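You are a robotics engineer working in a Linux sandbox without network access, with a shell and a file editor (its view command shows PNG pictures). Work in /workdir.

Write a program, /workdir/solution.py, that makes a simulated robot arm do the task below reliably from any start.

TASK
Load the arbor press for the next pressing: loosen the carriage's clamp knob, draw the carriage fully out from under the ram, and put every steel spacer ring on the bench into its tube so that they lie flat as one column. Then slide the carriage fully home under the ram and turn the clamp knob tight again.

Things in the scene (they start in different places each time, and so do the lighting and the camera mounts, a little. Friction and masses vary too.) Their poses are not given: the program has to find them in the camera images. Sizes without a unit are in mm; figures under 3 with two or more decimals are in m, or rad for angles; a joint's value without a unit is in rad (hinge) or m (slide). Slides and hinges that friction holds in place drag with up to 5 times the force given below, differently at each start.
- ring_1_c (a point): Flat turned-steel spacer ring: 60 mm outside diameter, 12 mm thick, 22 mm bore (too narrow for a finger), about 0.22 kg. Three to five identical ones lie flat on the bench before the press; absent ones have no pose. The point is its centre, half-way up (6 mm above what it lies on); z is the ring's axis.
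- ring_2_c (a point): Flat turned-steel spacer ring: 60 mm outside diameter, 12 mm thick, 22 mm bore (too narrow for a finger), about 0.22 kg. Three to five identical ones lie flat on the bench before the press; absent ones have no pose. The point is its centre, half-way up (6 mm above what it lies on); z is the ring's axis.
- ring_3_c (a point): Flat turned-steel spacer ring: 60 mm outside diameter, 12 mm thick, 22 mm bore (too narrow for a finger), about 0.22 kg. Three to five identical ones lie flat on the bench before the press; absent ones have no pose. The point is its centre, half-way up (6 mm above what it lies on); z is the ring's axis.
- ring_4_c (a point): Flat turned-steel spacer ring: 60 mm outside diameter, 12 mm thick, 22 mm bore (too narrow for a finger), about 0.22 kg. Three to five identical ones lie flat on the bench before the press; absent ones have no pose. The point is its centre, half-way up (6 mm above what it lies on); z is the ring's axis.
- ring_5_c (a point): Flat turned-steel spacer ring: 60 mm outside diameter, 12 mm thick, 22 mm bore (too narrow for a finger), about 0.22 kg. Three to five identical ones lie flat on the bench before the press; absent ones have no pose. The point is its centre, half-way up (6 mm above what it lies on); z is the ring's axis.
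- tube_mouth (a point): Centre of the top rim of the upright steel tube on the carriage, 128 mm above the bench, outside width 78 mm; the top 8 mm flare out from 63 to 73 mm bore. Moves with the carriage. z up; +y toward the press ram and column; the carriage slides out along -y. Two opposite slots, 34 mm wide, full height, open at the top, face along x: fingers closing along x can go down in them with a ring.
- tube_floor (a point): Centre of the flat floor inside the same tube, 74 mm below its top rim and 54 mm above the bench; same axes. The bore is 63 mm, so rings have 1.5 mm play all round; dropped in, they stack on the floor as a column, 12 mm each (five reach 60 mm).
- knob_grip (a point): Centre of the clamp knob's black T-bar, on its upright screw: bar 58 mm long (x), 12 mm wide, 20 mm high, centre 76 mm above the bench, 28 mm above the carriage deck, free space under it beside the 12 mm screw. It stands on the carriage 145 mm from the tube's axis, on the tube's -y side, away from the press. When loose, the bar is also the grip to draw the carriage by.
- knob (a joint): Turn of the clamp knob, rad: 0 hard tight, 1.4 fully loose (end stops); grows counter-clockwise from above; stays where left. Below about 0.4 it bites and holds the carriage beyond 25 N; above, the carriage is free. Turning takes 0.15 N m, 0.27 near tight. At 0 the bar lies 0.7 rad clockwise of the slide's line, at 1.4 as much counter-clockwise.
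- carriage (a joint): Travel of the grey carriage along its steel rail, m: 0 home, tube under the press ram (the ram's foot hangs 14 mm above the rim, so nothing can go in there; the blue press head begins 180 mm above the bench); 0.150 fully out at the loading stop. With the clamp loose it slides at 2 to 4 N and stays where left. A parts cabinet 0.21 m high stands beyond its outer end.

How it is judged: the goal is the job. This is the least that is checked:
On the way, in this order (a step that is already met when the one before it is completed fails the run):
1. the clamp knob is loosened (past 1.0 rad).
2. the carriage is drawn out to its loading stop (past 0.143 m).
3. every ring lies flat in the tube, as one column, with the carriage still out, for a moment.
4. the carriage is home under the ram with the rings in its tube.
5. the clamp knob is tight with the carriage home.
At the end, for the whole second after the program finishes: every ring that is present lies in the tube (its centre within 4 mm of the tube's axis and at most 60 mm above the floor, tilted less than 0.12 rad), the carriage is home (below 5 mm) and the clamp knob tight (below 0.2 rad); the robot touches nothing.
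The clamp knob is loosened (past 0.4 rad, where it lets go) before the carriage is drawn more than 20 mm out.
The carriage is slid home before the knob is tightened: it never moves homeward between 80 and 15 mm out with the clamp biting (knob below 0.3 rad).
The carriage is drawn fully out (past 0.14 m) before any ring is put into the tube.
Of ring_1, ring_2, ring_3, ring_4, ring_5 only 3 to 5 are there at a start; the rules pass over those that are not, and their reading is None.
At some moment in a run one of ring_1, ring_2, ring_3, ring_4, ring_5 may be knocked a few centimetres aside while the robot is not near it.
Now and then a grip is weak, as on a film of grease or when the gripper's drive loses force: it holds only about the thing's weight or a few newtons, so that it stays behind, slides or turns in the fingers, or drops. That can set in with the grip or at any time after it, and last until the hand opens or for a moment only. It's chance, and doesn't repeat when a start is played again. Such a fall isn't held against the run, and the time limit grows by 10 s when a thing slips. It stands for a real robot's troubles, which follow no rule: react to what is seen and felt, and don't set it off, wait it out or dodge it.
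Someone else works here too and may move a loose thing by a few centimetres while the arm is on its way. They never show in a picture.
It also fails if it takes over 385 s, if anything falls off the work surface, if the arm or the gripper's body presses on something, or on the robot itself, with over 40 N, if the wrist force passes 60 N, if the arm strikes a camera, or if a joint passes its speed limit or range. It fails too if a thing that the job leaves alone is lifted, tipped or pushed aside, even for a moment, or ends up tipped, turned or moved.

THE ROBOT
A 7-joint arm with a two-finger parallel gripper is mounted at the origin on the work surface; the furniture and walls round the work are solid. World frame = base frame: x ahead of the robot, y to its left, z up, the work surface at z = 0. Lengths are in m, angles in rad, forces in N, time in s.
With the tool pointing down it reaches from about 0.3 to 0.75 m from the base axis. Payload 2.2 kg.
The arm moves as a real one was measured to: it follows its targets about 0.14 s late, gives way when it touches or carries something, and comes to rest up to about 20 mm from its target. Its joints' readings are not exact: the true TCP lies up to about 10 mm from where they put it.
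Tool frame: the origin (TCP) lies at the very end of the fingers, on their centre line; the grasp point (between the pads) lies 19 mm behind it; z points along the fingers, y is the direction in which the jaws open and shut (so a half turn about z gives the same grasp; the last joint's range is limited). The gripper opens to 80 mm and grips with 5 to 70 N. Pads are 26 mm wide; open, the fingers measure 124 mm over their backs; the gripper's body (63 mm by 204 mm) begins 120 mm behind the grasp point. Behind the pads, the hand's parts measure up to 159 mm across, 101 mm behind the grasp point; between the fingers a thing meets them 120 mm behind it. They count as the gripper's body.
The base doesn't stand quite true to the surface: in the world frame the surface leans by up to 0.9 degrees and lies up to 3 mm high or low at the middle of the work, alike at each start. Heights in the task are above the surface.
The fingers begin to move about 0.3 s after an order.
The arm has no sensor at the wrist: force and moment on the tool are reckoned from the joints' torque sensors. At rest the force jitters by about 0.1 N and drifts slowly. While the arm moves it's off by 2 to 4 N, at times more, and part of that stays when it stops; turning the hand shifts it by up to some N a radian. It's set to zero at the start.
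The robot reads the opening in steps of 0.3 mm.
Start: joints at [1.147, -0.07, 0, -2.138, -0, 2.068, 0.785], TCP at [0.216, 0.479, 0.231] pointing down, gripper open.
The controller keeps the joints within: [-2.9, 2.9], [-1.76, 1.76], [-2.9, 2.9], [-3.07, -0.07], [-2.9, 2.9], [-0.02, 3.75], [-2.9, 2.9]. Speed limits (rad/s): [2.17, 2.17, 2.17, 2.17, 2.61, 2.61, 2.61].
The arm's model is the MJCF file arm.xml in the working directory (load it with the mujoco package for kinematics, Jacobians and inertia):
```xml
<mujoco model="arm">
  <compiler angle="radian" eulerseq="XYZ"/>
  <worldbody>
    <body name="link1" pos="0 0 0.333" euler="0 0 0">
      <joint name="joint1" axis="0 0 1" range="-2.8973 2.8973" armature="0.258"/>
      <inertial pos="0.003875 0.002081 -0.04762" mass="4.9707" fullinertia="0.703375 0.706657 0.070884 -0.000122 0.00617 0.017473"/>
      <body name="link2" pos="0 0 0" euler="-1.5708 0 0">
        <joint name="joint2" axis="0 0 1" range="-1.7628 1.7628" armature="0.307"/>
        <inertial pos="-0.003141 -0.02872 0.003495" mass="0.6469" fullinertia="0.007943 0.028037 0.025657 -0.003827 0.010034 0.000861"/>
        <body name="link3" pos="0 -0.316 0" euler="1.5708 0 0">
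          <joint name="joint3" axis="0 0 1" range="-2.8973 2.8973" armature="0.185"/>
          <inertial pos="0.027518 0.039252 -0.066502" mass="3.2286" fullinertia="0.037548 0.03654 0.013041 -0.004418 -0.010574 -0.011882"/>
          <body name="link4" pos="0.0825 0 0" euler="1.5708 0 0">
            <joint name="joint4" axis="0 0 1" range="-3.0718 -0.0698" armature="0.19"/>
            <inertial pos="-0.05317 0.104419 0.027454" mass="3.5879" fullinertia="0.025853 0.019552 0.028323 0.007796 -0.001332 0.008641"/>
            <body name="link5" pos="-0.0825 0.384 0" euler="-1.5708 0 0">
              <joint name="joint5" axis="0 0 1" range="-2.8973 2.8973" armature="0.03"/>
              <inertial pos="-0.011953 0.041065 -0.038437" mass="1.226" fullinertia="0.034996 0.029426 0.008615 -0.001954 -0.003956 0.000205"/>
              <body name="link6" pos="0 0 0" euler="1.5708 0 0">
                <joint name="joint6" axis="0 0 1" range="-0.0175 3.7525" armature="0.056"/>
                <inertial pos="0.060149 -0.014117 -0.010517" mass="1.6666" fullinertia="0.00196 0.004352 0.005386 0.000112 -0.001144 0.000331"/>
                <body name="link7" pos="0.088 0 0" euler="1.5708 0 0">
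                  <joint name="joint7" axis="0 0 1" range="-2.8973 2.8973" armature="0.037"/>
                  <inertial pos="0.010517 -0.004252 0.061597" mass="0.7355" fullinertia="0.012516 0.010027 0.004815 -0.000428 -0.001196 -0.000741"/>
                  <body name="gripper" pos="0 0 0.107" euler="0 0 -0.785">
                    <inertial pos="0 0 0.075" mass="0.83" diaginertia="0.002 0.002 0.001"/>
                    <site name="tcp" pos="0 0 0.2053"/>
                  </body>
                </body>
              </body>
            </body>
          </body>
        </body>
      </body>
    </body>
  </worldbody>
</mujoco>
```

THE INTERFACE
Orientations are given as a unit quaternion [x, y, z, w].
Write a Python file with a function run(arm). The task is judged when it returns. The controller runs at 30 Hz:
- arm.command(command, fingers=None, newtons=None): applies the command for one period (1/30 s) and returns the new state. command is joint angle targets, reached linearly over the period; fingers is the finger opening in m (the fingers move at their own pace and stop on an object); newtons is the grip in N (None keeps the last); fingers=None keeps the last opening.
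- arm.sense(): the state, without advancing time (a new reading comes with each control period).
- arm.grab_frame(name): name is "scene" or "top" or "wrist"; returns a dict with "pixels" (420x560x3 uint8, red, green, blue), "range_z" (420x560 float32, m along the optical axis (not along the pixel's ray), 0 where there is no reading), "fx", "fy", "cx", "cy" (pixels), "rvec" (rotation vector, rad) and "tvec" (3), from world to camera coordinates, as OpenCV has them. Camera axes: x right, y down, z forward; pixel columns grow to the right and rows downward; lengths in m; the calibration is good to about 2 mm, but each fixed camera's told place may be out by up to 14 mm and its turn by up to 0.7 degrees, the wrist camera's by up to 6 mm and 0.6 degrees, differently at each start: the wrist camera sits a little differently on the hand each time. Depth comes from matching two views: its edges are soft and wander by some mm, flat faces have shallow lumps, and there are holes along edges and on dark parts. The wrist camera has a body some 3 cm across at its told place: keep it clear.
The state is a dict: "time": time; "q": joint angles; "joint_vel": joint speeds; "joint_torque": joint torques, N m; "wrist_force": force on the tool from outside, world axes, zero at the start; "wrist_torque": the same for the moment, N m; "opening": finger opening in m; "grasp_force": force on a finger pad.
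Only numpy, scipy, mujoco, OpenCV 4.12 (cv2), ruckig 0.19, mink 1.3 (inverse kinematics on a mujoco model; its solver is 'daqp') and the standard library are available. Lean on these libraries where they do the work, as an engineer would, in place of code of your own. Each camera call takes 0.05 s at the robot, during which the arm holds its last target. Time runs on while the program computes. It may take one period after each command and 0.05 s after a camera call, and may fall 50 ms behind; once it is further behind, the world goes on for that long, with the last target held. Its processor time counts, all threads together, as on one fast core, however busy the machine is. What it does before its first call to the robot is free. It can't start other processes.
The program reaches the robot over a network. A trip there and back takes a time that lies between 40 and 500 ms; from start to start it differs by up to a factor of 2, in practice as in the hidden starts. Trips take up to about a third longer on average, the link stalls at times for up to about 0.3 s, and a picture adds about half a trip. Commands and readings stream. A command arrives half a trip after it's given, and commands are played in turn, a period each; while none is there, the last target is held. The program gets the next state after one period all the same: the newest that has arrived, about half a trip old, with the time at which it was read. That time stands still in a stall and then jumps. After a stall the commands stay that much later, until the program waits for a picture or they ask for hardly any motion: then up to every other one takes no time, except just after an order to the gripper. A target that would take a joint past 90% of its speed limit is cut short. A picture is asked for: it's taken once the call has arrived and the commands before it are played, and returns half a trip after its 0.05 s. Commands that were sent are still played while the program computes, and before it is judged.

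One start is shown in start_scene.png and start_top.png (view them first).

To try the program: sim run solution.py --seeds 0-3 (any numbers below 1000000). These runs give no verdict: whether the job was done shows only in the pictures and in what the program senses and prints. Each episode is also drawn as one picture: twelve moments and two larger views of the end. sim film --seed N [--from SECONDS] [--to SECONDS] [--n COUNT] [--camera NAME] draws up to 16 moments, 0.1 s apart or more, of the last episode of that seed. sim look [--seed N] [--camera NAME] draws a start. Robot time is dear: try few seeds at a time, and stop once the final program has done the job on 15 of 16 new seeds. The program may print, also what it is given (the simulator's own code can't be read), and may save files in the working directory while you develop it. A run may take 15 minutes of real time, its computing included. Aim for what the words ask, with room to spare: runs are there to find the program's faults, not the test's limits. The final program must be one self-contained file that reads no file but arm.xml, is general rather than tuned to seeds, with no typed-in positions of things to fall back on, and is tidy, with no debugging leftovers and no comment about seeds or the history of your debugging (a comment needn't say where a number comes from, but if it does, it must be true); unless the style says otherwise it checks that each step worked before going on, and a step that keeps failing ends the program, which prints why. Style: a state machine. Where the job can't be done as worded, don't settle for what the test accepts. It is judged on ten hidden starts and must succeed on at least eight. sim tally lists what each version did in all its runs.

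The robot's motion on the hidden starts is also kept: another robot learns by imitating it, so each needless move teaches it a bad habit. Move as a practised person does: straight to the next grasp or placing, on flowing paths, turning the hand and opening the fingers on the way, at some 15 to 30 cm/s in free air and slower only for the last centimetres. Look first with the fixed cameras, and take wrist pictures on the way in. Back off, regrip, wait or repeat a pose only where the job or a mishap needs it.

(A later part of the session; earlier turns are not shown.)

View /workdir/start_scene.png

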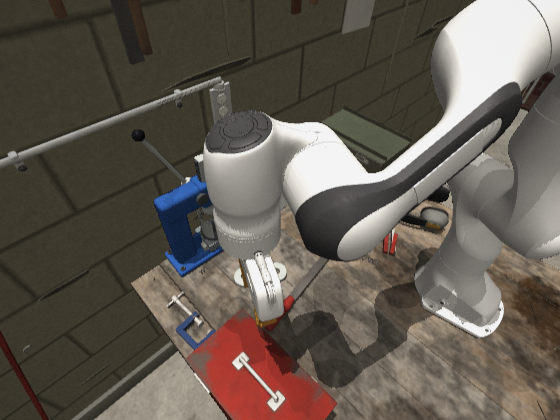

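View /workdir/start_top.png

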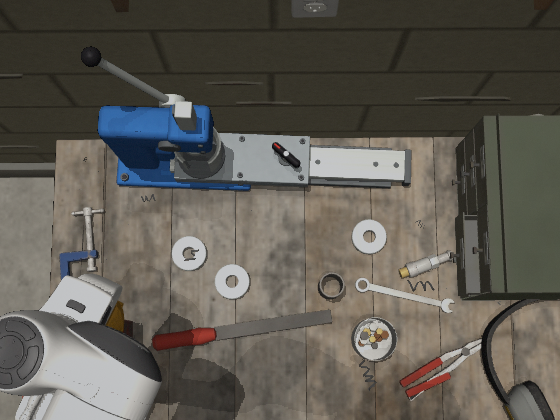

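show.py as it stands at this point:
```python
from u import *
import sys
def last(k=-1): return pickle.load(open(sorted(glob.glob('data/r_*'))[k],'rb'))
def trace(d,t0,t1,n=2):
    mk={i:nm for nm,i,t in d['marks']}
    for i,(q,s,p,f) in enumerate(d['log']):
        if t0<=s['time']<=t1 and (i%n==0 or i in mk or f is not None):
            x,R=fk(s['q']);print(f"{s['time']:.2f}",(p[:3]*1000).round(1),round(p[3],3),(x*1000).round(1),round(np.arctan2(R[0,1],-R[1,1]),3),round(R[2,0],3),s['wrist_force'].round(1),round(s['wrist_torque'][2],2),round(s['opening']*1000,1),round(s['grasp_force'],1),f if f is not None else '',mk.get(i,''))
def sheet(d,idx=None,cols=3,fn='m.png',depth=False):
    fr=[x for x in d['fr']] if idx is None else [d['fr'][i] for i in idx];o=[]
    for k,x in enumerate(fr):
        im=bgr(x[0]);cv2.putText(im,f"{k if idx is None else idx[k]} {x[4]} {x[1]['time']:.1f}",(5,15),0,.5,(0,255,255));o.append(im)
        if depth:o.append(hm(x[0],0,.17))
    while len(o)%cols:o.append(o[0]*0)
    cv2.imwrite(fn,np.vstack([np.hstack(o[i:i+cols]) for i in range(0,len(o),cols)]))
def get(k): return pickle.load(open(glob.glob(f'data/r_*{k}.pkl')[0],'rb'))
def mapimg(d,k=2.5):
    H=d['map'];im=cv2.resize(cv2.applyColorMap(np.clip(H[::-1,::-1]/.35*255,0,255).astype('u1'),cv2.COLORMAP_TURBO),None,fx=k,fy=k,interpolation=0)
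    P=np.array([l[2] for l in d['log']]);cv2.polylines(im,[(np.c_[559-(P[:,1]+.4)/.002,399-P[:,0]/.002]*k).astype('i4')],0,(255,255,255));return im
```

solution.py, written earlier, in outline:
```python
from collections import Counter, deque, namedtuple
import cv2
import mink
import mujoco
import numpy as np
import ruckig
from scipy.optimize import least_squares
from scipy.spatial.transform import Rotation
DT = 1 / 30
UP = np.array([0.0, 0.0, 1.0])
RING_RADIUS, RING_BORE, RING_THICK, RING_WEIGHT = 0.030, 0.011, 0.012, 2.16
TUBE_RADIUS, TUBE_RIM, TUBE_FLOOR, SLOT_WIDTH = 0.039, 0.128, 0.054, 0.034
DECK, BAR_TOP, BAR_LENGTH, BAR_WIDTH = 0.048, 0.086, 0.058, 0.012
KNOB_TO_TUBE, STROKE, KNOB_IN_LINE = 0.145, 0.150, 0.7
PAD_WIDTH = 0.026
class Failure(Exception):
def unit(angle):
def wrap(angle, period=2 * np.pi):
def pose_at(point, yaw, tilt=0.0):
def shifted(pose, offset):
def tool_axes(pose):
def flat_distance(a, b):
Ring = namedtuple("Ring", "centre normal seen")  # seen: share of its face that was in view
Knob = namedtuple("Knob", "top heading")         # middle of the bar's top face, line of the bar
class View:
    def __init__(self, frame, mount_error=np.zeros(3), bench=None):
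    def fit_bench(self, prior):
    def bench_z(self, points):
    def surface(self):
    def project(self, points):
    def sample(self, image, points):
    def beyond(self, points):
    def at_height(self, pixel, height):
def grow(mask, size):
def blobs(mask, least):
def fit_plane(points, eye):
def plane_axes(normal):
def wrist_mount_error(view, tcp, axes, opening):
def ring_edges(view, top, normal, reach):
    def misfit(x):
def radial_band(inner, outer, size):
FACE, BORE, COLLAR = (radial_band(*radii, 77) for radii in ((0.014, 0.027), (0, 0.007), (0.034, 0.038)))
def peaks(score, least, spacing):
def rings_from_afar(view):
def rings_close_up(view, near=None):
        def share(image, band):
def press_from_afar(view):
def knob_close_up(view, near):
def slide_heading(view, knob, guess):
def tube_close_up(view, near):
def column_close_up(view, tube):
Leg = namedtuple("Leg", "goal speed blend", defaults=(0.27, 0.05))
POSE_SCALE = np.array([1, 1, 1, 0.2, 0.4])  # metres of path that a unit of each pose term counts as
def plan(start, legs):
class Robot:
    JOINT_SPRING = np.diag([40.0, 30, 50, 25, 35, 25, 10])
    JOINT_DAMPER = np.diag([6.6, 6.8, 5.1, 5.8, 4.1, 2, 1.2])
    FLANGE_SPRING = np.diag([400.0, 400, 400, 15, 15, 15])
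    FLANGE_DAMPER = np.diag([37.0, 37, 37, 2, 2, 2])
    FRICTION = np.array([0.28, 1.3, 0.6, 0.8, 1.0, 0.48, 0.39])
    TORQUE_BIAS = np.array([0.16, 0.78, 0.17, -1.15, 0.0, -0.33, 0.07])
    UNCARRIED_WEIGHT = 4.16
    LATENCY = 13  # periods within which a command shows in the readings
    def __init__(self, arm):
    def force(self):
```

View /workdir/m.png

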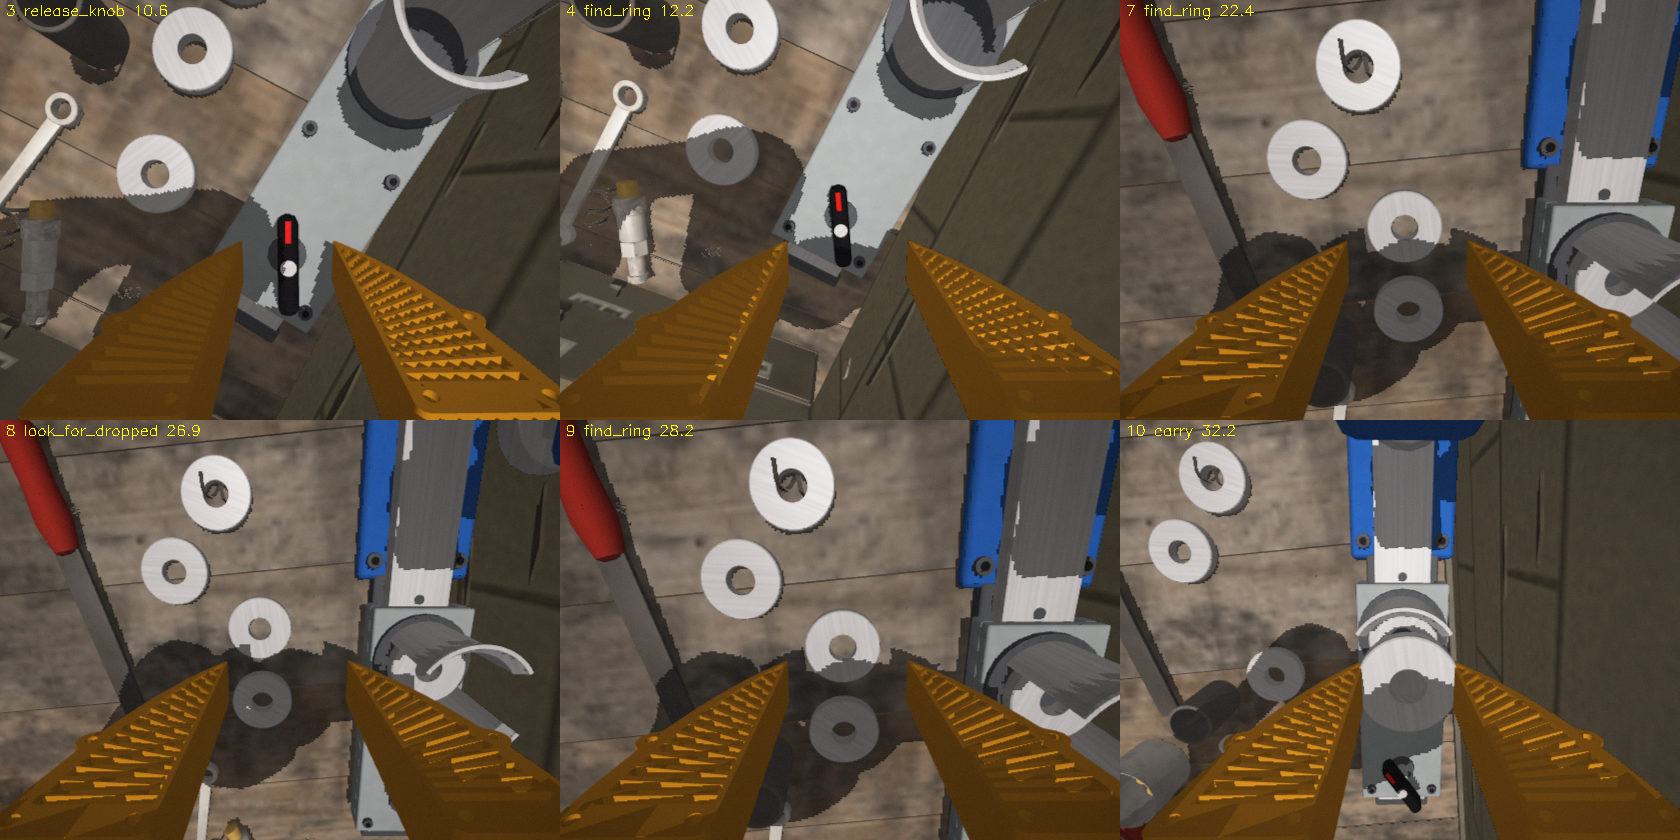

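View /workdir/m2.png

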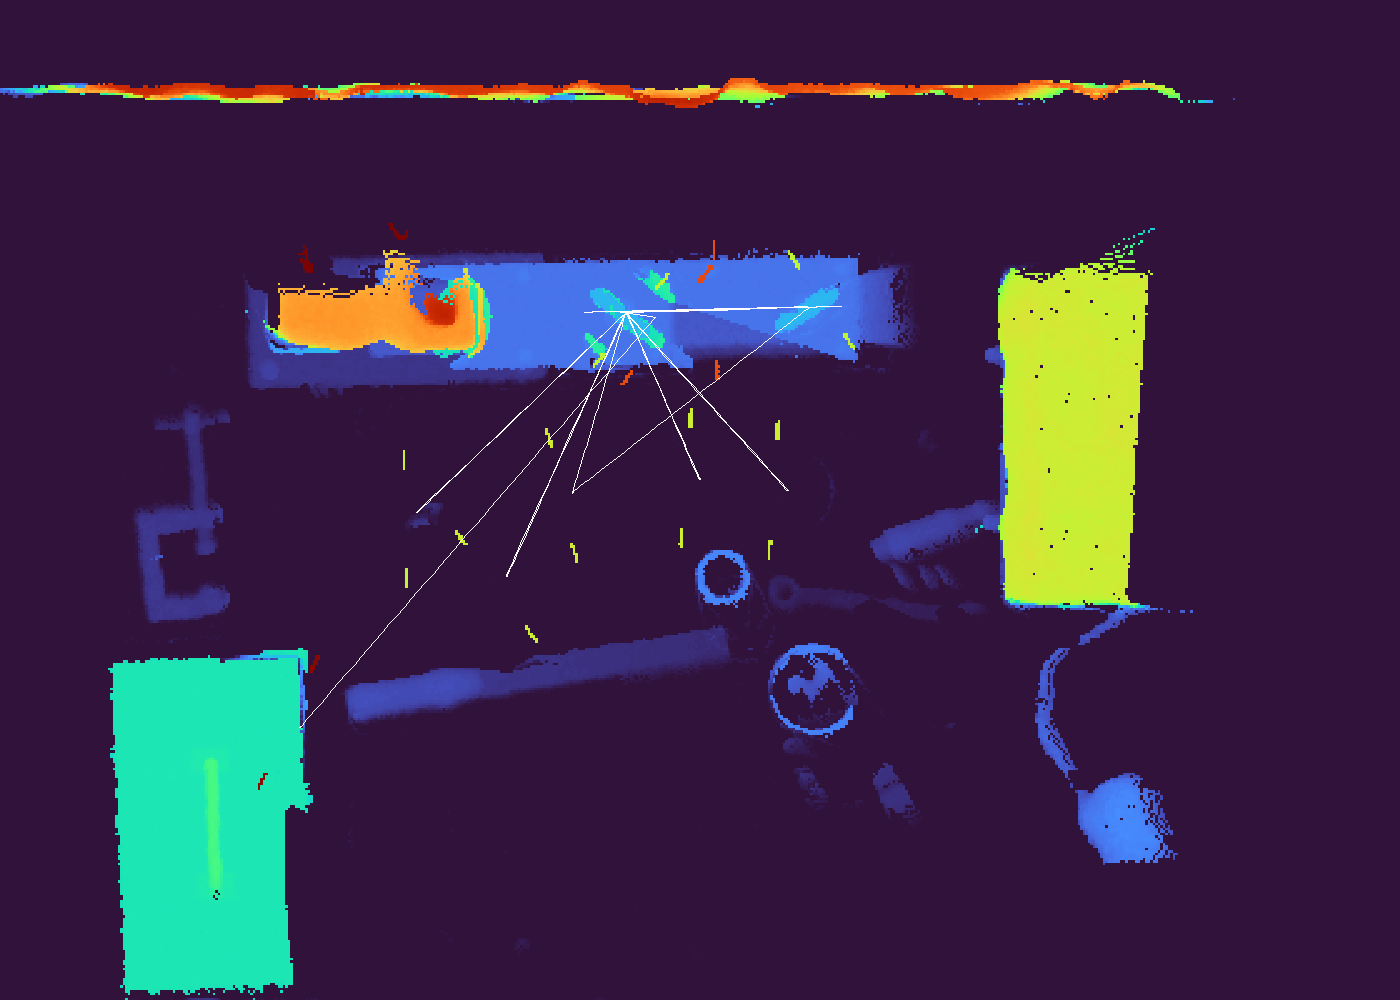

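```bash
cd /workdir; cat > fit4.py <<'E'
from show import *
from solution import *
import types
Kq=Robot.JOINT_SPRING;Kx=Robot.FLANGE_SPRING
def jac(q):
    fk(q);mujoco.mj_comPos(M,D);J=np.zeros((6,7));mujoco.mj_jacBody(M,D,J[:3],J[3:],M.nbody-1);return J
rows=[]
for fn in sorted(glob.glob('data/r_*'))[int(__import__('sys').argv[1]):]:
    d=pickle.load(open(fn,'rb'));log=d['log'];print(fn)
    for f,s,n,i,name,*_ in d['fr'][2:]:
        if name not in('find_knob','find_ring','carry','check_column'):continue
        cmd,_,pose,_=log[i-1];q=s['q'];p,R=fk(q);J=jac(q);tau=(Kq+J.T@Kx@J)@(cmd-q)
        if name=='carry': tau-=J[2]*2.16
        dq=q-log[i-1][1]['q']
        print(name.ljust(12),((p-pose[:3])*1000).round(1),'q3',round(q[2]*1000,1),'q5',round(q[4]*1000,1),'tau',tau.round(2),np.sign(dq.round(3)))
E
python fit4.py 1
```

```text
data/r_1799219915766015103.pkl
find_knob    [0.4 0.8 0.1] q3 -0.0 q5 124.6 tau [-0.33 -0.09  0.    1.52  1.05  0.56 -0.28] [-1.  1.  0.  1.  1.  1. -1.]
find_ring    [ 0.3  0.3 -0.9] q3 0.8 q5 -0.3 tau [ 0.9  -2.6  -0.15 -0.35 -0.97 -0.42  0.38] [ 1. -1.  0. -1. -1.  0.  1.]
carry        [-0.  -0.6 -0.1] q3 -1.8 q5 -0.4 tau [-0.28 -0.46  0.14  1.53 -0.86 -0.46 -0.29] [-1.  1.  0.  1.  0. -1. -1.]
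find_ring    [ 0.9 -1.   0.3] q3 -0.2 q5 -0.4 tau [ 1.09  0.01  0.68 -0.2  -0.92  0.55  0.41] [ 0.  1.  0. -1.  0.  1.  0.]
carry        [-0.5  0.8 -0.1] q3 -0.1 q5 -0.5 tau [-0.22 -0.42  0.12  1.65 -0.88 -0.44 -0.28] [-1.  1.  0.  1.  0. -1. -1.]
find_ring    [ 1.1  0.2 -0.8] q3 -0.1 q5 -0.5 tau [ 0.92 -2.54  0.55 -0.24 -0.92  0.56  0.41] [ 1. -1.  0. -1.  0.  1.  1.]
carry        [-0.7  0.4 -0. ] q3 -0.1 q5 -0.6 tau [-0.3  -0.1   0.06  1.3  -0.85 -0.5  -0.29] [-1.  1.  0.  1.  0. -1. -1.]
find_ring    [ 1.2  1.3 -1. ] q3 -0.1 q5 -0.6 tau [-0.5  -2.57 -0.07 -0.38 -0.81  0.52 -0.3 ] [-1. -1.  0. -1.  0.  1. -1.]
carry        [-0.9 -0.2  3.2] q3 -0.2 q5 -0.6 tau [ 1.05 -0.    0.69  1.6  -0.74 -0.43  0.45] [ 1.  1.  0.  1.  0. -1.  1.]
find_ring    [-0.   1.5 -1. ] q3 -0.1 q5 -0.7 tau [-0.69 -2.56 -0.15 -0.32 -0.76  0.56  0.4 ] [-1. -1.  0. -1.  0.  1.  1.]
carry        [ 0.6 -0.8  0.7] q3 -0.2 q5 -0.7 tau [ 1.25 -0.26  0.85  1.44 -0.66 -0.47 -0.26] [ 1.  1.  0.  1.  0. -1. -1.]
check_column [-0.1  1.5  0. ] q3 -0.1 q5 97.5 tau [-0.26 -2.83  0.09 -0.16  0.97  0.52 -0.26] [-1. -1.  0. -1.  1.  1. -1.]
data/r_1799219930268640136.pkl
find_knob    [ 0.7  0.7 -0. ] q3 0.0 q5 121.6 tau [-0.38 -0.11 -0.06  1.52  1.06  0.55 -0.28] [-1.  1.  0.  1.  1.  1. -1.]
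find_ring    [ 0.1 -0.7 -0.4] q3 6.8 q5 -7.9 tau [ 1.07 -2.85 -0.41 -0.23 -0.78 -0.05  0.39] [ 1. -1.  0. -1. -1.  1.  1.]
find_ring    [-0.4 -1.1 -0.2] q3 3.9 q5 -8.0 tau [ 0.99  0.36 -0.65 -0.43 -0.36  0.52  0.41] [ 1.  1. -1. -1.  0.  1.  1.]
carry        [ 0.4 -2.   0.7] q3 2.0 q5 -7.9 tau [ 1.03 -0.17 -0.31  1.33  0.13 -0.48  0.44] [ 1.  1.  0.  1.  0. -1.  1.]
find_ring    [ 1.3 -1.7 -0. ] q3 1.9 q5 -8.0 tau [ 1.08  0.2   0.02 -0.28  0.1   0.54  0.44] [ 1.  1.  0. -1.  0.  1.  1.]
find_ring    [ 2.9 -3.9 -1.2] q3 -1.4 q5 -7.9 tau [ 1.21  0.13  0.69 -0.25  0.34  0.54  0.46] [ 1.  1.  0. -1.  0.  1.  1.]
carry        [ 2.2 -3.9  5.7] q3 0.4 q5 -7.9 tau [-0.54  0.11 -0.23  1.53  0.36 -0.42 -0.32] [-1.  1.  0.  1.  0. -1. -1.]
find_ring    [-3.5 -3.   0.7] q3 3.9 q5 -6.7 tau [ 1.1   0.41 -0.2  -0.4   0.06  0.55  0.46] [ 1.  1.  0. -1.  0.  1.  1.]
carry        [ 2.7 -0.3  1.5] q3 -4.4 q5 -6.7 tau [-0.52 -0.01 -0.3   1.58  0.22 -0.45 -0.32] [-1.  1.  0.  1.  0. -1. -1.]
carry        [ 2.1 -1.2  0.7] q3 -3.4 q5 -6.6 tau [ 0.16 -1.02  0.13  1.47 -0.07 -0.45  0.22] [ 0. -1.  0.  1.  0. -1.  1.]
find_ring    [-0.1 -1.   0.4] q3 -1.5 q5 -6.6 tau [ 1.05  0.07  1.09 -0.21  0.05  0.56  0.42] [ 0.  1.  1. -1.  0.  1.  0.]
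carry        [ 0.5  0.4 -0.3] q3 0.4 q5 -6.6 tau [-0.67 -0.25  0.04  1.47  0.25 -0.44 -0.26] [-1.  1.  1.  1.  0. -1. -1.]
find_ring    [ 1.7 -1.7  0.6] q3 0.4 q5 -6.6 tau [ 0.93  0.41  0.52 -0.28  0.12  0.54  0.45] [ 1.  1.  0. -1.  0.  1.  1.]
carry        [-0.5 -0.2 -0.5] q3 0.4 q5 -6.6 tau [-0.41 -0.49 -0.15  1.71  0.25 -0.42 -0.27] [-1.  1.  0.  1.  0. -1. -1.]
check_column [-0.4  2.4 -0. ] q3 0.6 q5 108.8 tau [-0.61 -2.83 -0.35 -0.13  0.85  0.52 -0.26] [-1. -1.  0. -1.  1.  1. -1.]
data/r_1799219933763068206.pkl
find_knob    [0.6 0.8 0.1] q3 0.0 q5 143.1 tau [-0.53 -0.02 -0.14  1.52  1.06  0.56 -0.28] [-1.  1.  0.  1.  1.  1. -1.]
find_ring    [ 0.6 -0.1  0.2] q3 -2.6 q5 -1.6 tau [ 0.63  0.19  0.59 -0.36 -0.9   0.54  0.3 ] [ 0.  1.  0. -1.  0.  1.  0.]
carry        [ 0.5 -0.1  0.9] q3 -0.8 q5 -1.7 tau [-0.56 -0.4   0.14  0.03 -0.65  0.54 -0.12] [ 0.  1.  0. -1.  0.  1.  0.]
find_ring    [1.  0.7 0.2] q3 -0.8 q5 -1.7 tau [-0.69  0.04  0.04 -0.41 -0.77  0.53  0.28] [-1.  1.  0. -1.  0.  1.  0.]
carry        [ 0.9 -1.   0.4] q3 -0.7 q5 -1.7 tau [ 1.2  -0.49  0.98  0.09 -0.44  0.55 -0.08] [ 0.  1.  0. -1.  0.  1.  0.]
find_ring    [-4.4  1.1 -5.3] q3 -0.4 q5 -1.7 tau [-0.09  0.08  0.19 -0.15 -0.45  0.57  0.2 ] [ 0.  1.  0. -1.  0.  1.  0.]
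carry        [ 2.5 -3.7 -0.6] q3 -0.3 q5 -1.7 tau [-0.06 -0.39  0.41  0.   -0.45  0.55 -0.15] [ 0.  1.  0. -1.  0.  1.  0.]
find_ring    [1.2 0.9 0.3] q3 0.2 q5 -1.7 tau [-0.76  0.1  -0.59 -0.44 -0.57  0.52 -0.32] [-1.  1.  0. -1.  0.  1. -1.]
carry        [ 0.6 -0.6  0.9] q3 0.2 q5 -1.6 tau [ 1.21 -0.09  0.69 -0.17 -0.49  0.5   0.3 ] [ 0.  1.  0. -1.  0.  1.  0.]
find_ring    [-0.2  0.7 -0.1] q3 0.2 q5 -1.7 tau [ 0.3   0.17  0.   -0.27 -0.39  0.53 -0.15] [ 0.  1.  0. -1.  0.  1.  0.]
carry        [ 1.2 -1.   0.3] q3 0.2 q5 -1.7 tau [-0.26 -0.29  0.02 -0.06 -0.44  0.54 -0.21] [ 0.  1.  0. -1.  0.  1.  0.]
check_column [ 0.8 -1.3 -2.9] q3 0.6 q5 97.3 tau [ 1.13 -0.03  0.55 -0.22  1.1   0.52 -0.32] [ 1.  1.  0. -1.  1.  1. -1.]
data/r_1799219948217369714.pkl
find_knob    [ 0.6  0.7 -0.1] q3 -0.0 q5 115.5 tau [-0.37 -0.11 -0.04  1.54  1.07  0.56 -0.28] [-1.  1.  0.  1.  1.  1. -1.]
find_ring    [-0.6 -0.4 -0. ] q3 5.5 q5 -5.7 tau [ 1.   -2.79 -0.24 -0.24 -0.81 -0.22  0.4 ] [ 1. -1.  0. -1. -1.  1.  1.]
find_ring    [-0.  -0.3 -0.3] q3 5.5 q5 -5.7 tau [ 0.97  0.32 -0.61 -0.45 -0.52  0.52  0.42] [ 1.  1.  0. -1.  0.  1.  1.]
find_ring    [-0.8  2.2  0.9] q3 -2.0 q5 -5.7 tau [-0.75  0.37 -0.65 -0.38 -0.04  0.52 -0.31] [-1.  1. -1. -1.  0.  1. -1.]
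carry        [ 0.2 -2.6 -0.1] q3 -2.0 q5 -5.7 tau [ 1.07 -0.33  0.9   1.44  0.06 -0.46  0.44] [ 1.  1.  0.  1.  0. -1.  1.]
find_ring    [-4.2 -1.9 -0.3] q3 1.2 q5 -5.7 tau [ 1.21  0.36  0.51 -0.43 -0.1   0.56  0.45] [ 1.  1.  0. -1.  0.  1.  1.]
carry        [ 2.5 -4.6  6.3] q3 -0.1 q5 -5.7 tau [-0.43 -0.05 -0.43  1.46 -0.   -0.42 -0.32] [-1.  1. -1.  1.  0. -1. -1.]
carry        [ 1.7 -2.8  3.5] q3 3.4 q5 -5.6 tau [ 0.57 -2.83 -0.26  1.21 -0.26 -0.41  0.46] [ 0. -1.  0.  1.  0. -1.  1.]
find_ring    [-5.8 -0.3 -3.9] q3 3.0 q5 -5.5 tau [ 0.57  0.17  0.34 -0.09 -0.02  0.57  0.41] [ 0.  1.  0. -1.  0.  1.  1.]
carry        [ 2.  -2.7 -0.3] q3 0.7 q5 -5.5 tau [-0.45 -0.19 -0.26 -0.07  0.14  0.53 -0.18] [ 0.  1.  0. -1.  0.  1.  0.]
find_ring    [ 1.1 -1.2  0.4] q3 2.2 q5 -5.5 tau [ 0.92  0.39  0.03 -0.29 -0.07  0.56  0.41] [ 1.  1.  0. -1.  0.  1.  1.]
carry        [-0.1 -0.5  0.1] q3 0.9 q5 -5.5 tau [-0.21 -0.39 -0.32  1.59  0.07 -0.43 -0.29] [-1.  1.  0.  1.  0. -1. -1.]
find_ring    [-0.9 -0.  -1. ] q3 0.8 q5 -5.5 tau [-0.68  0.33 -0.53 -0.41  0.    0.51 -0.32] [-1.  1.  0. -1.  0.  1. -1.]
find_ring    [ 0.1  1.6 -0.4] q3 0.8 q5 -5.5 tau [-0.69 -0.06 -0.55 -0.41  0.16  0.55  0.46] [-1.  1.  0. -1.  0.  1.  1.]
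carry        [ 1.6 -1.7 -0.5] q3 0.8 q5 -5.5 tau [ 1.2  -0.55  0.48  1.55  0.24 -0.43 -0.19] [ 1.  1.  0.  1.  0. -1. -1.]
check_column [-0.4  3.4  0.3] q3 0.8 q5 106.7 tau [-0.39 -2.73 -0.27 -0.19  0.9   0.52 -0.26] [-1. -1.  0. -1.  1.  1. -1.]
```

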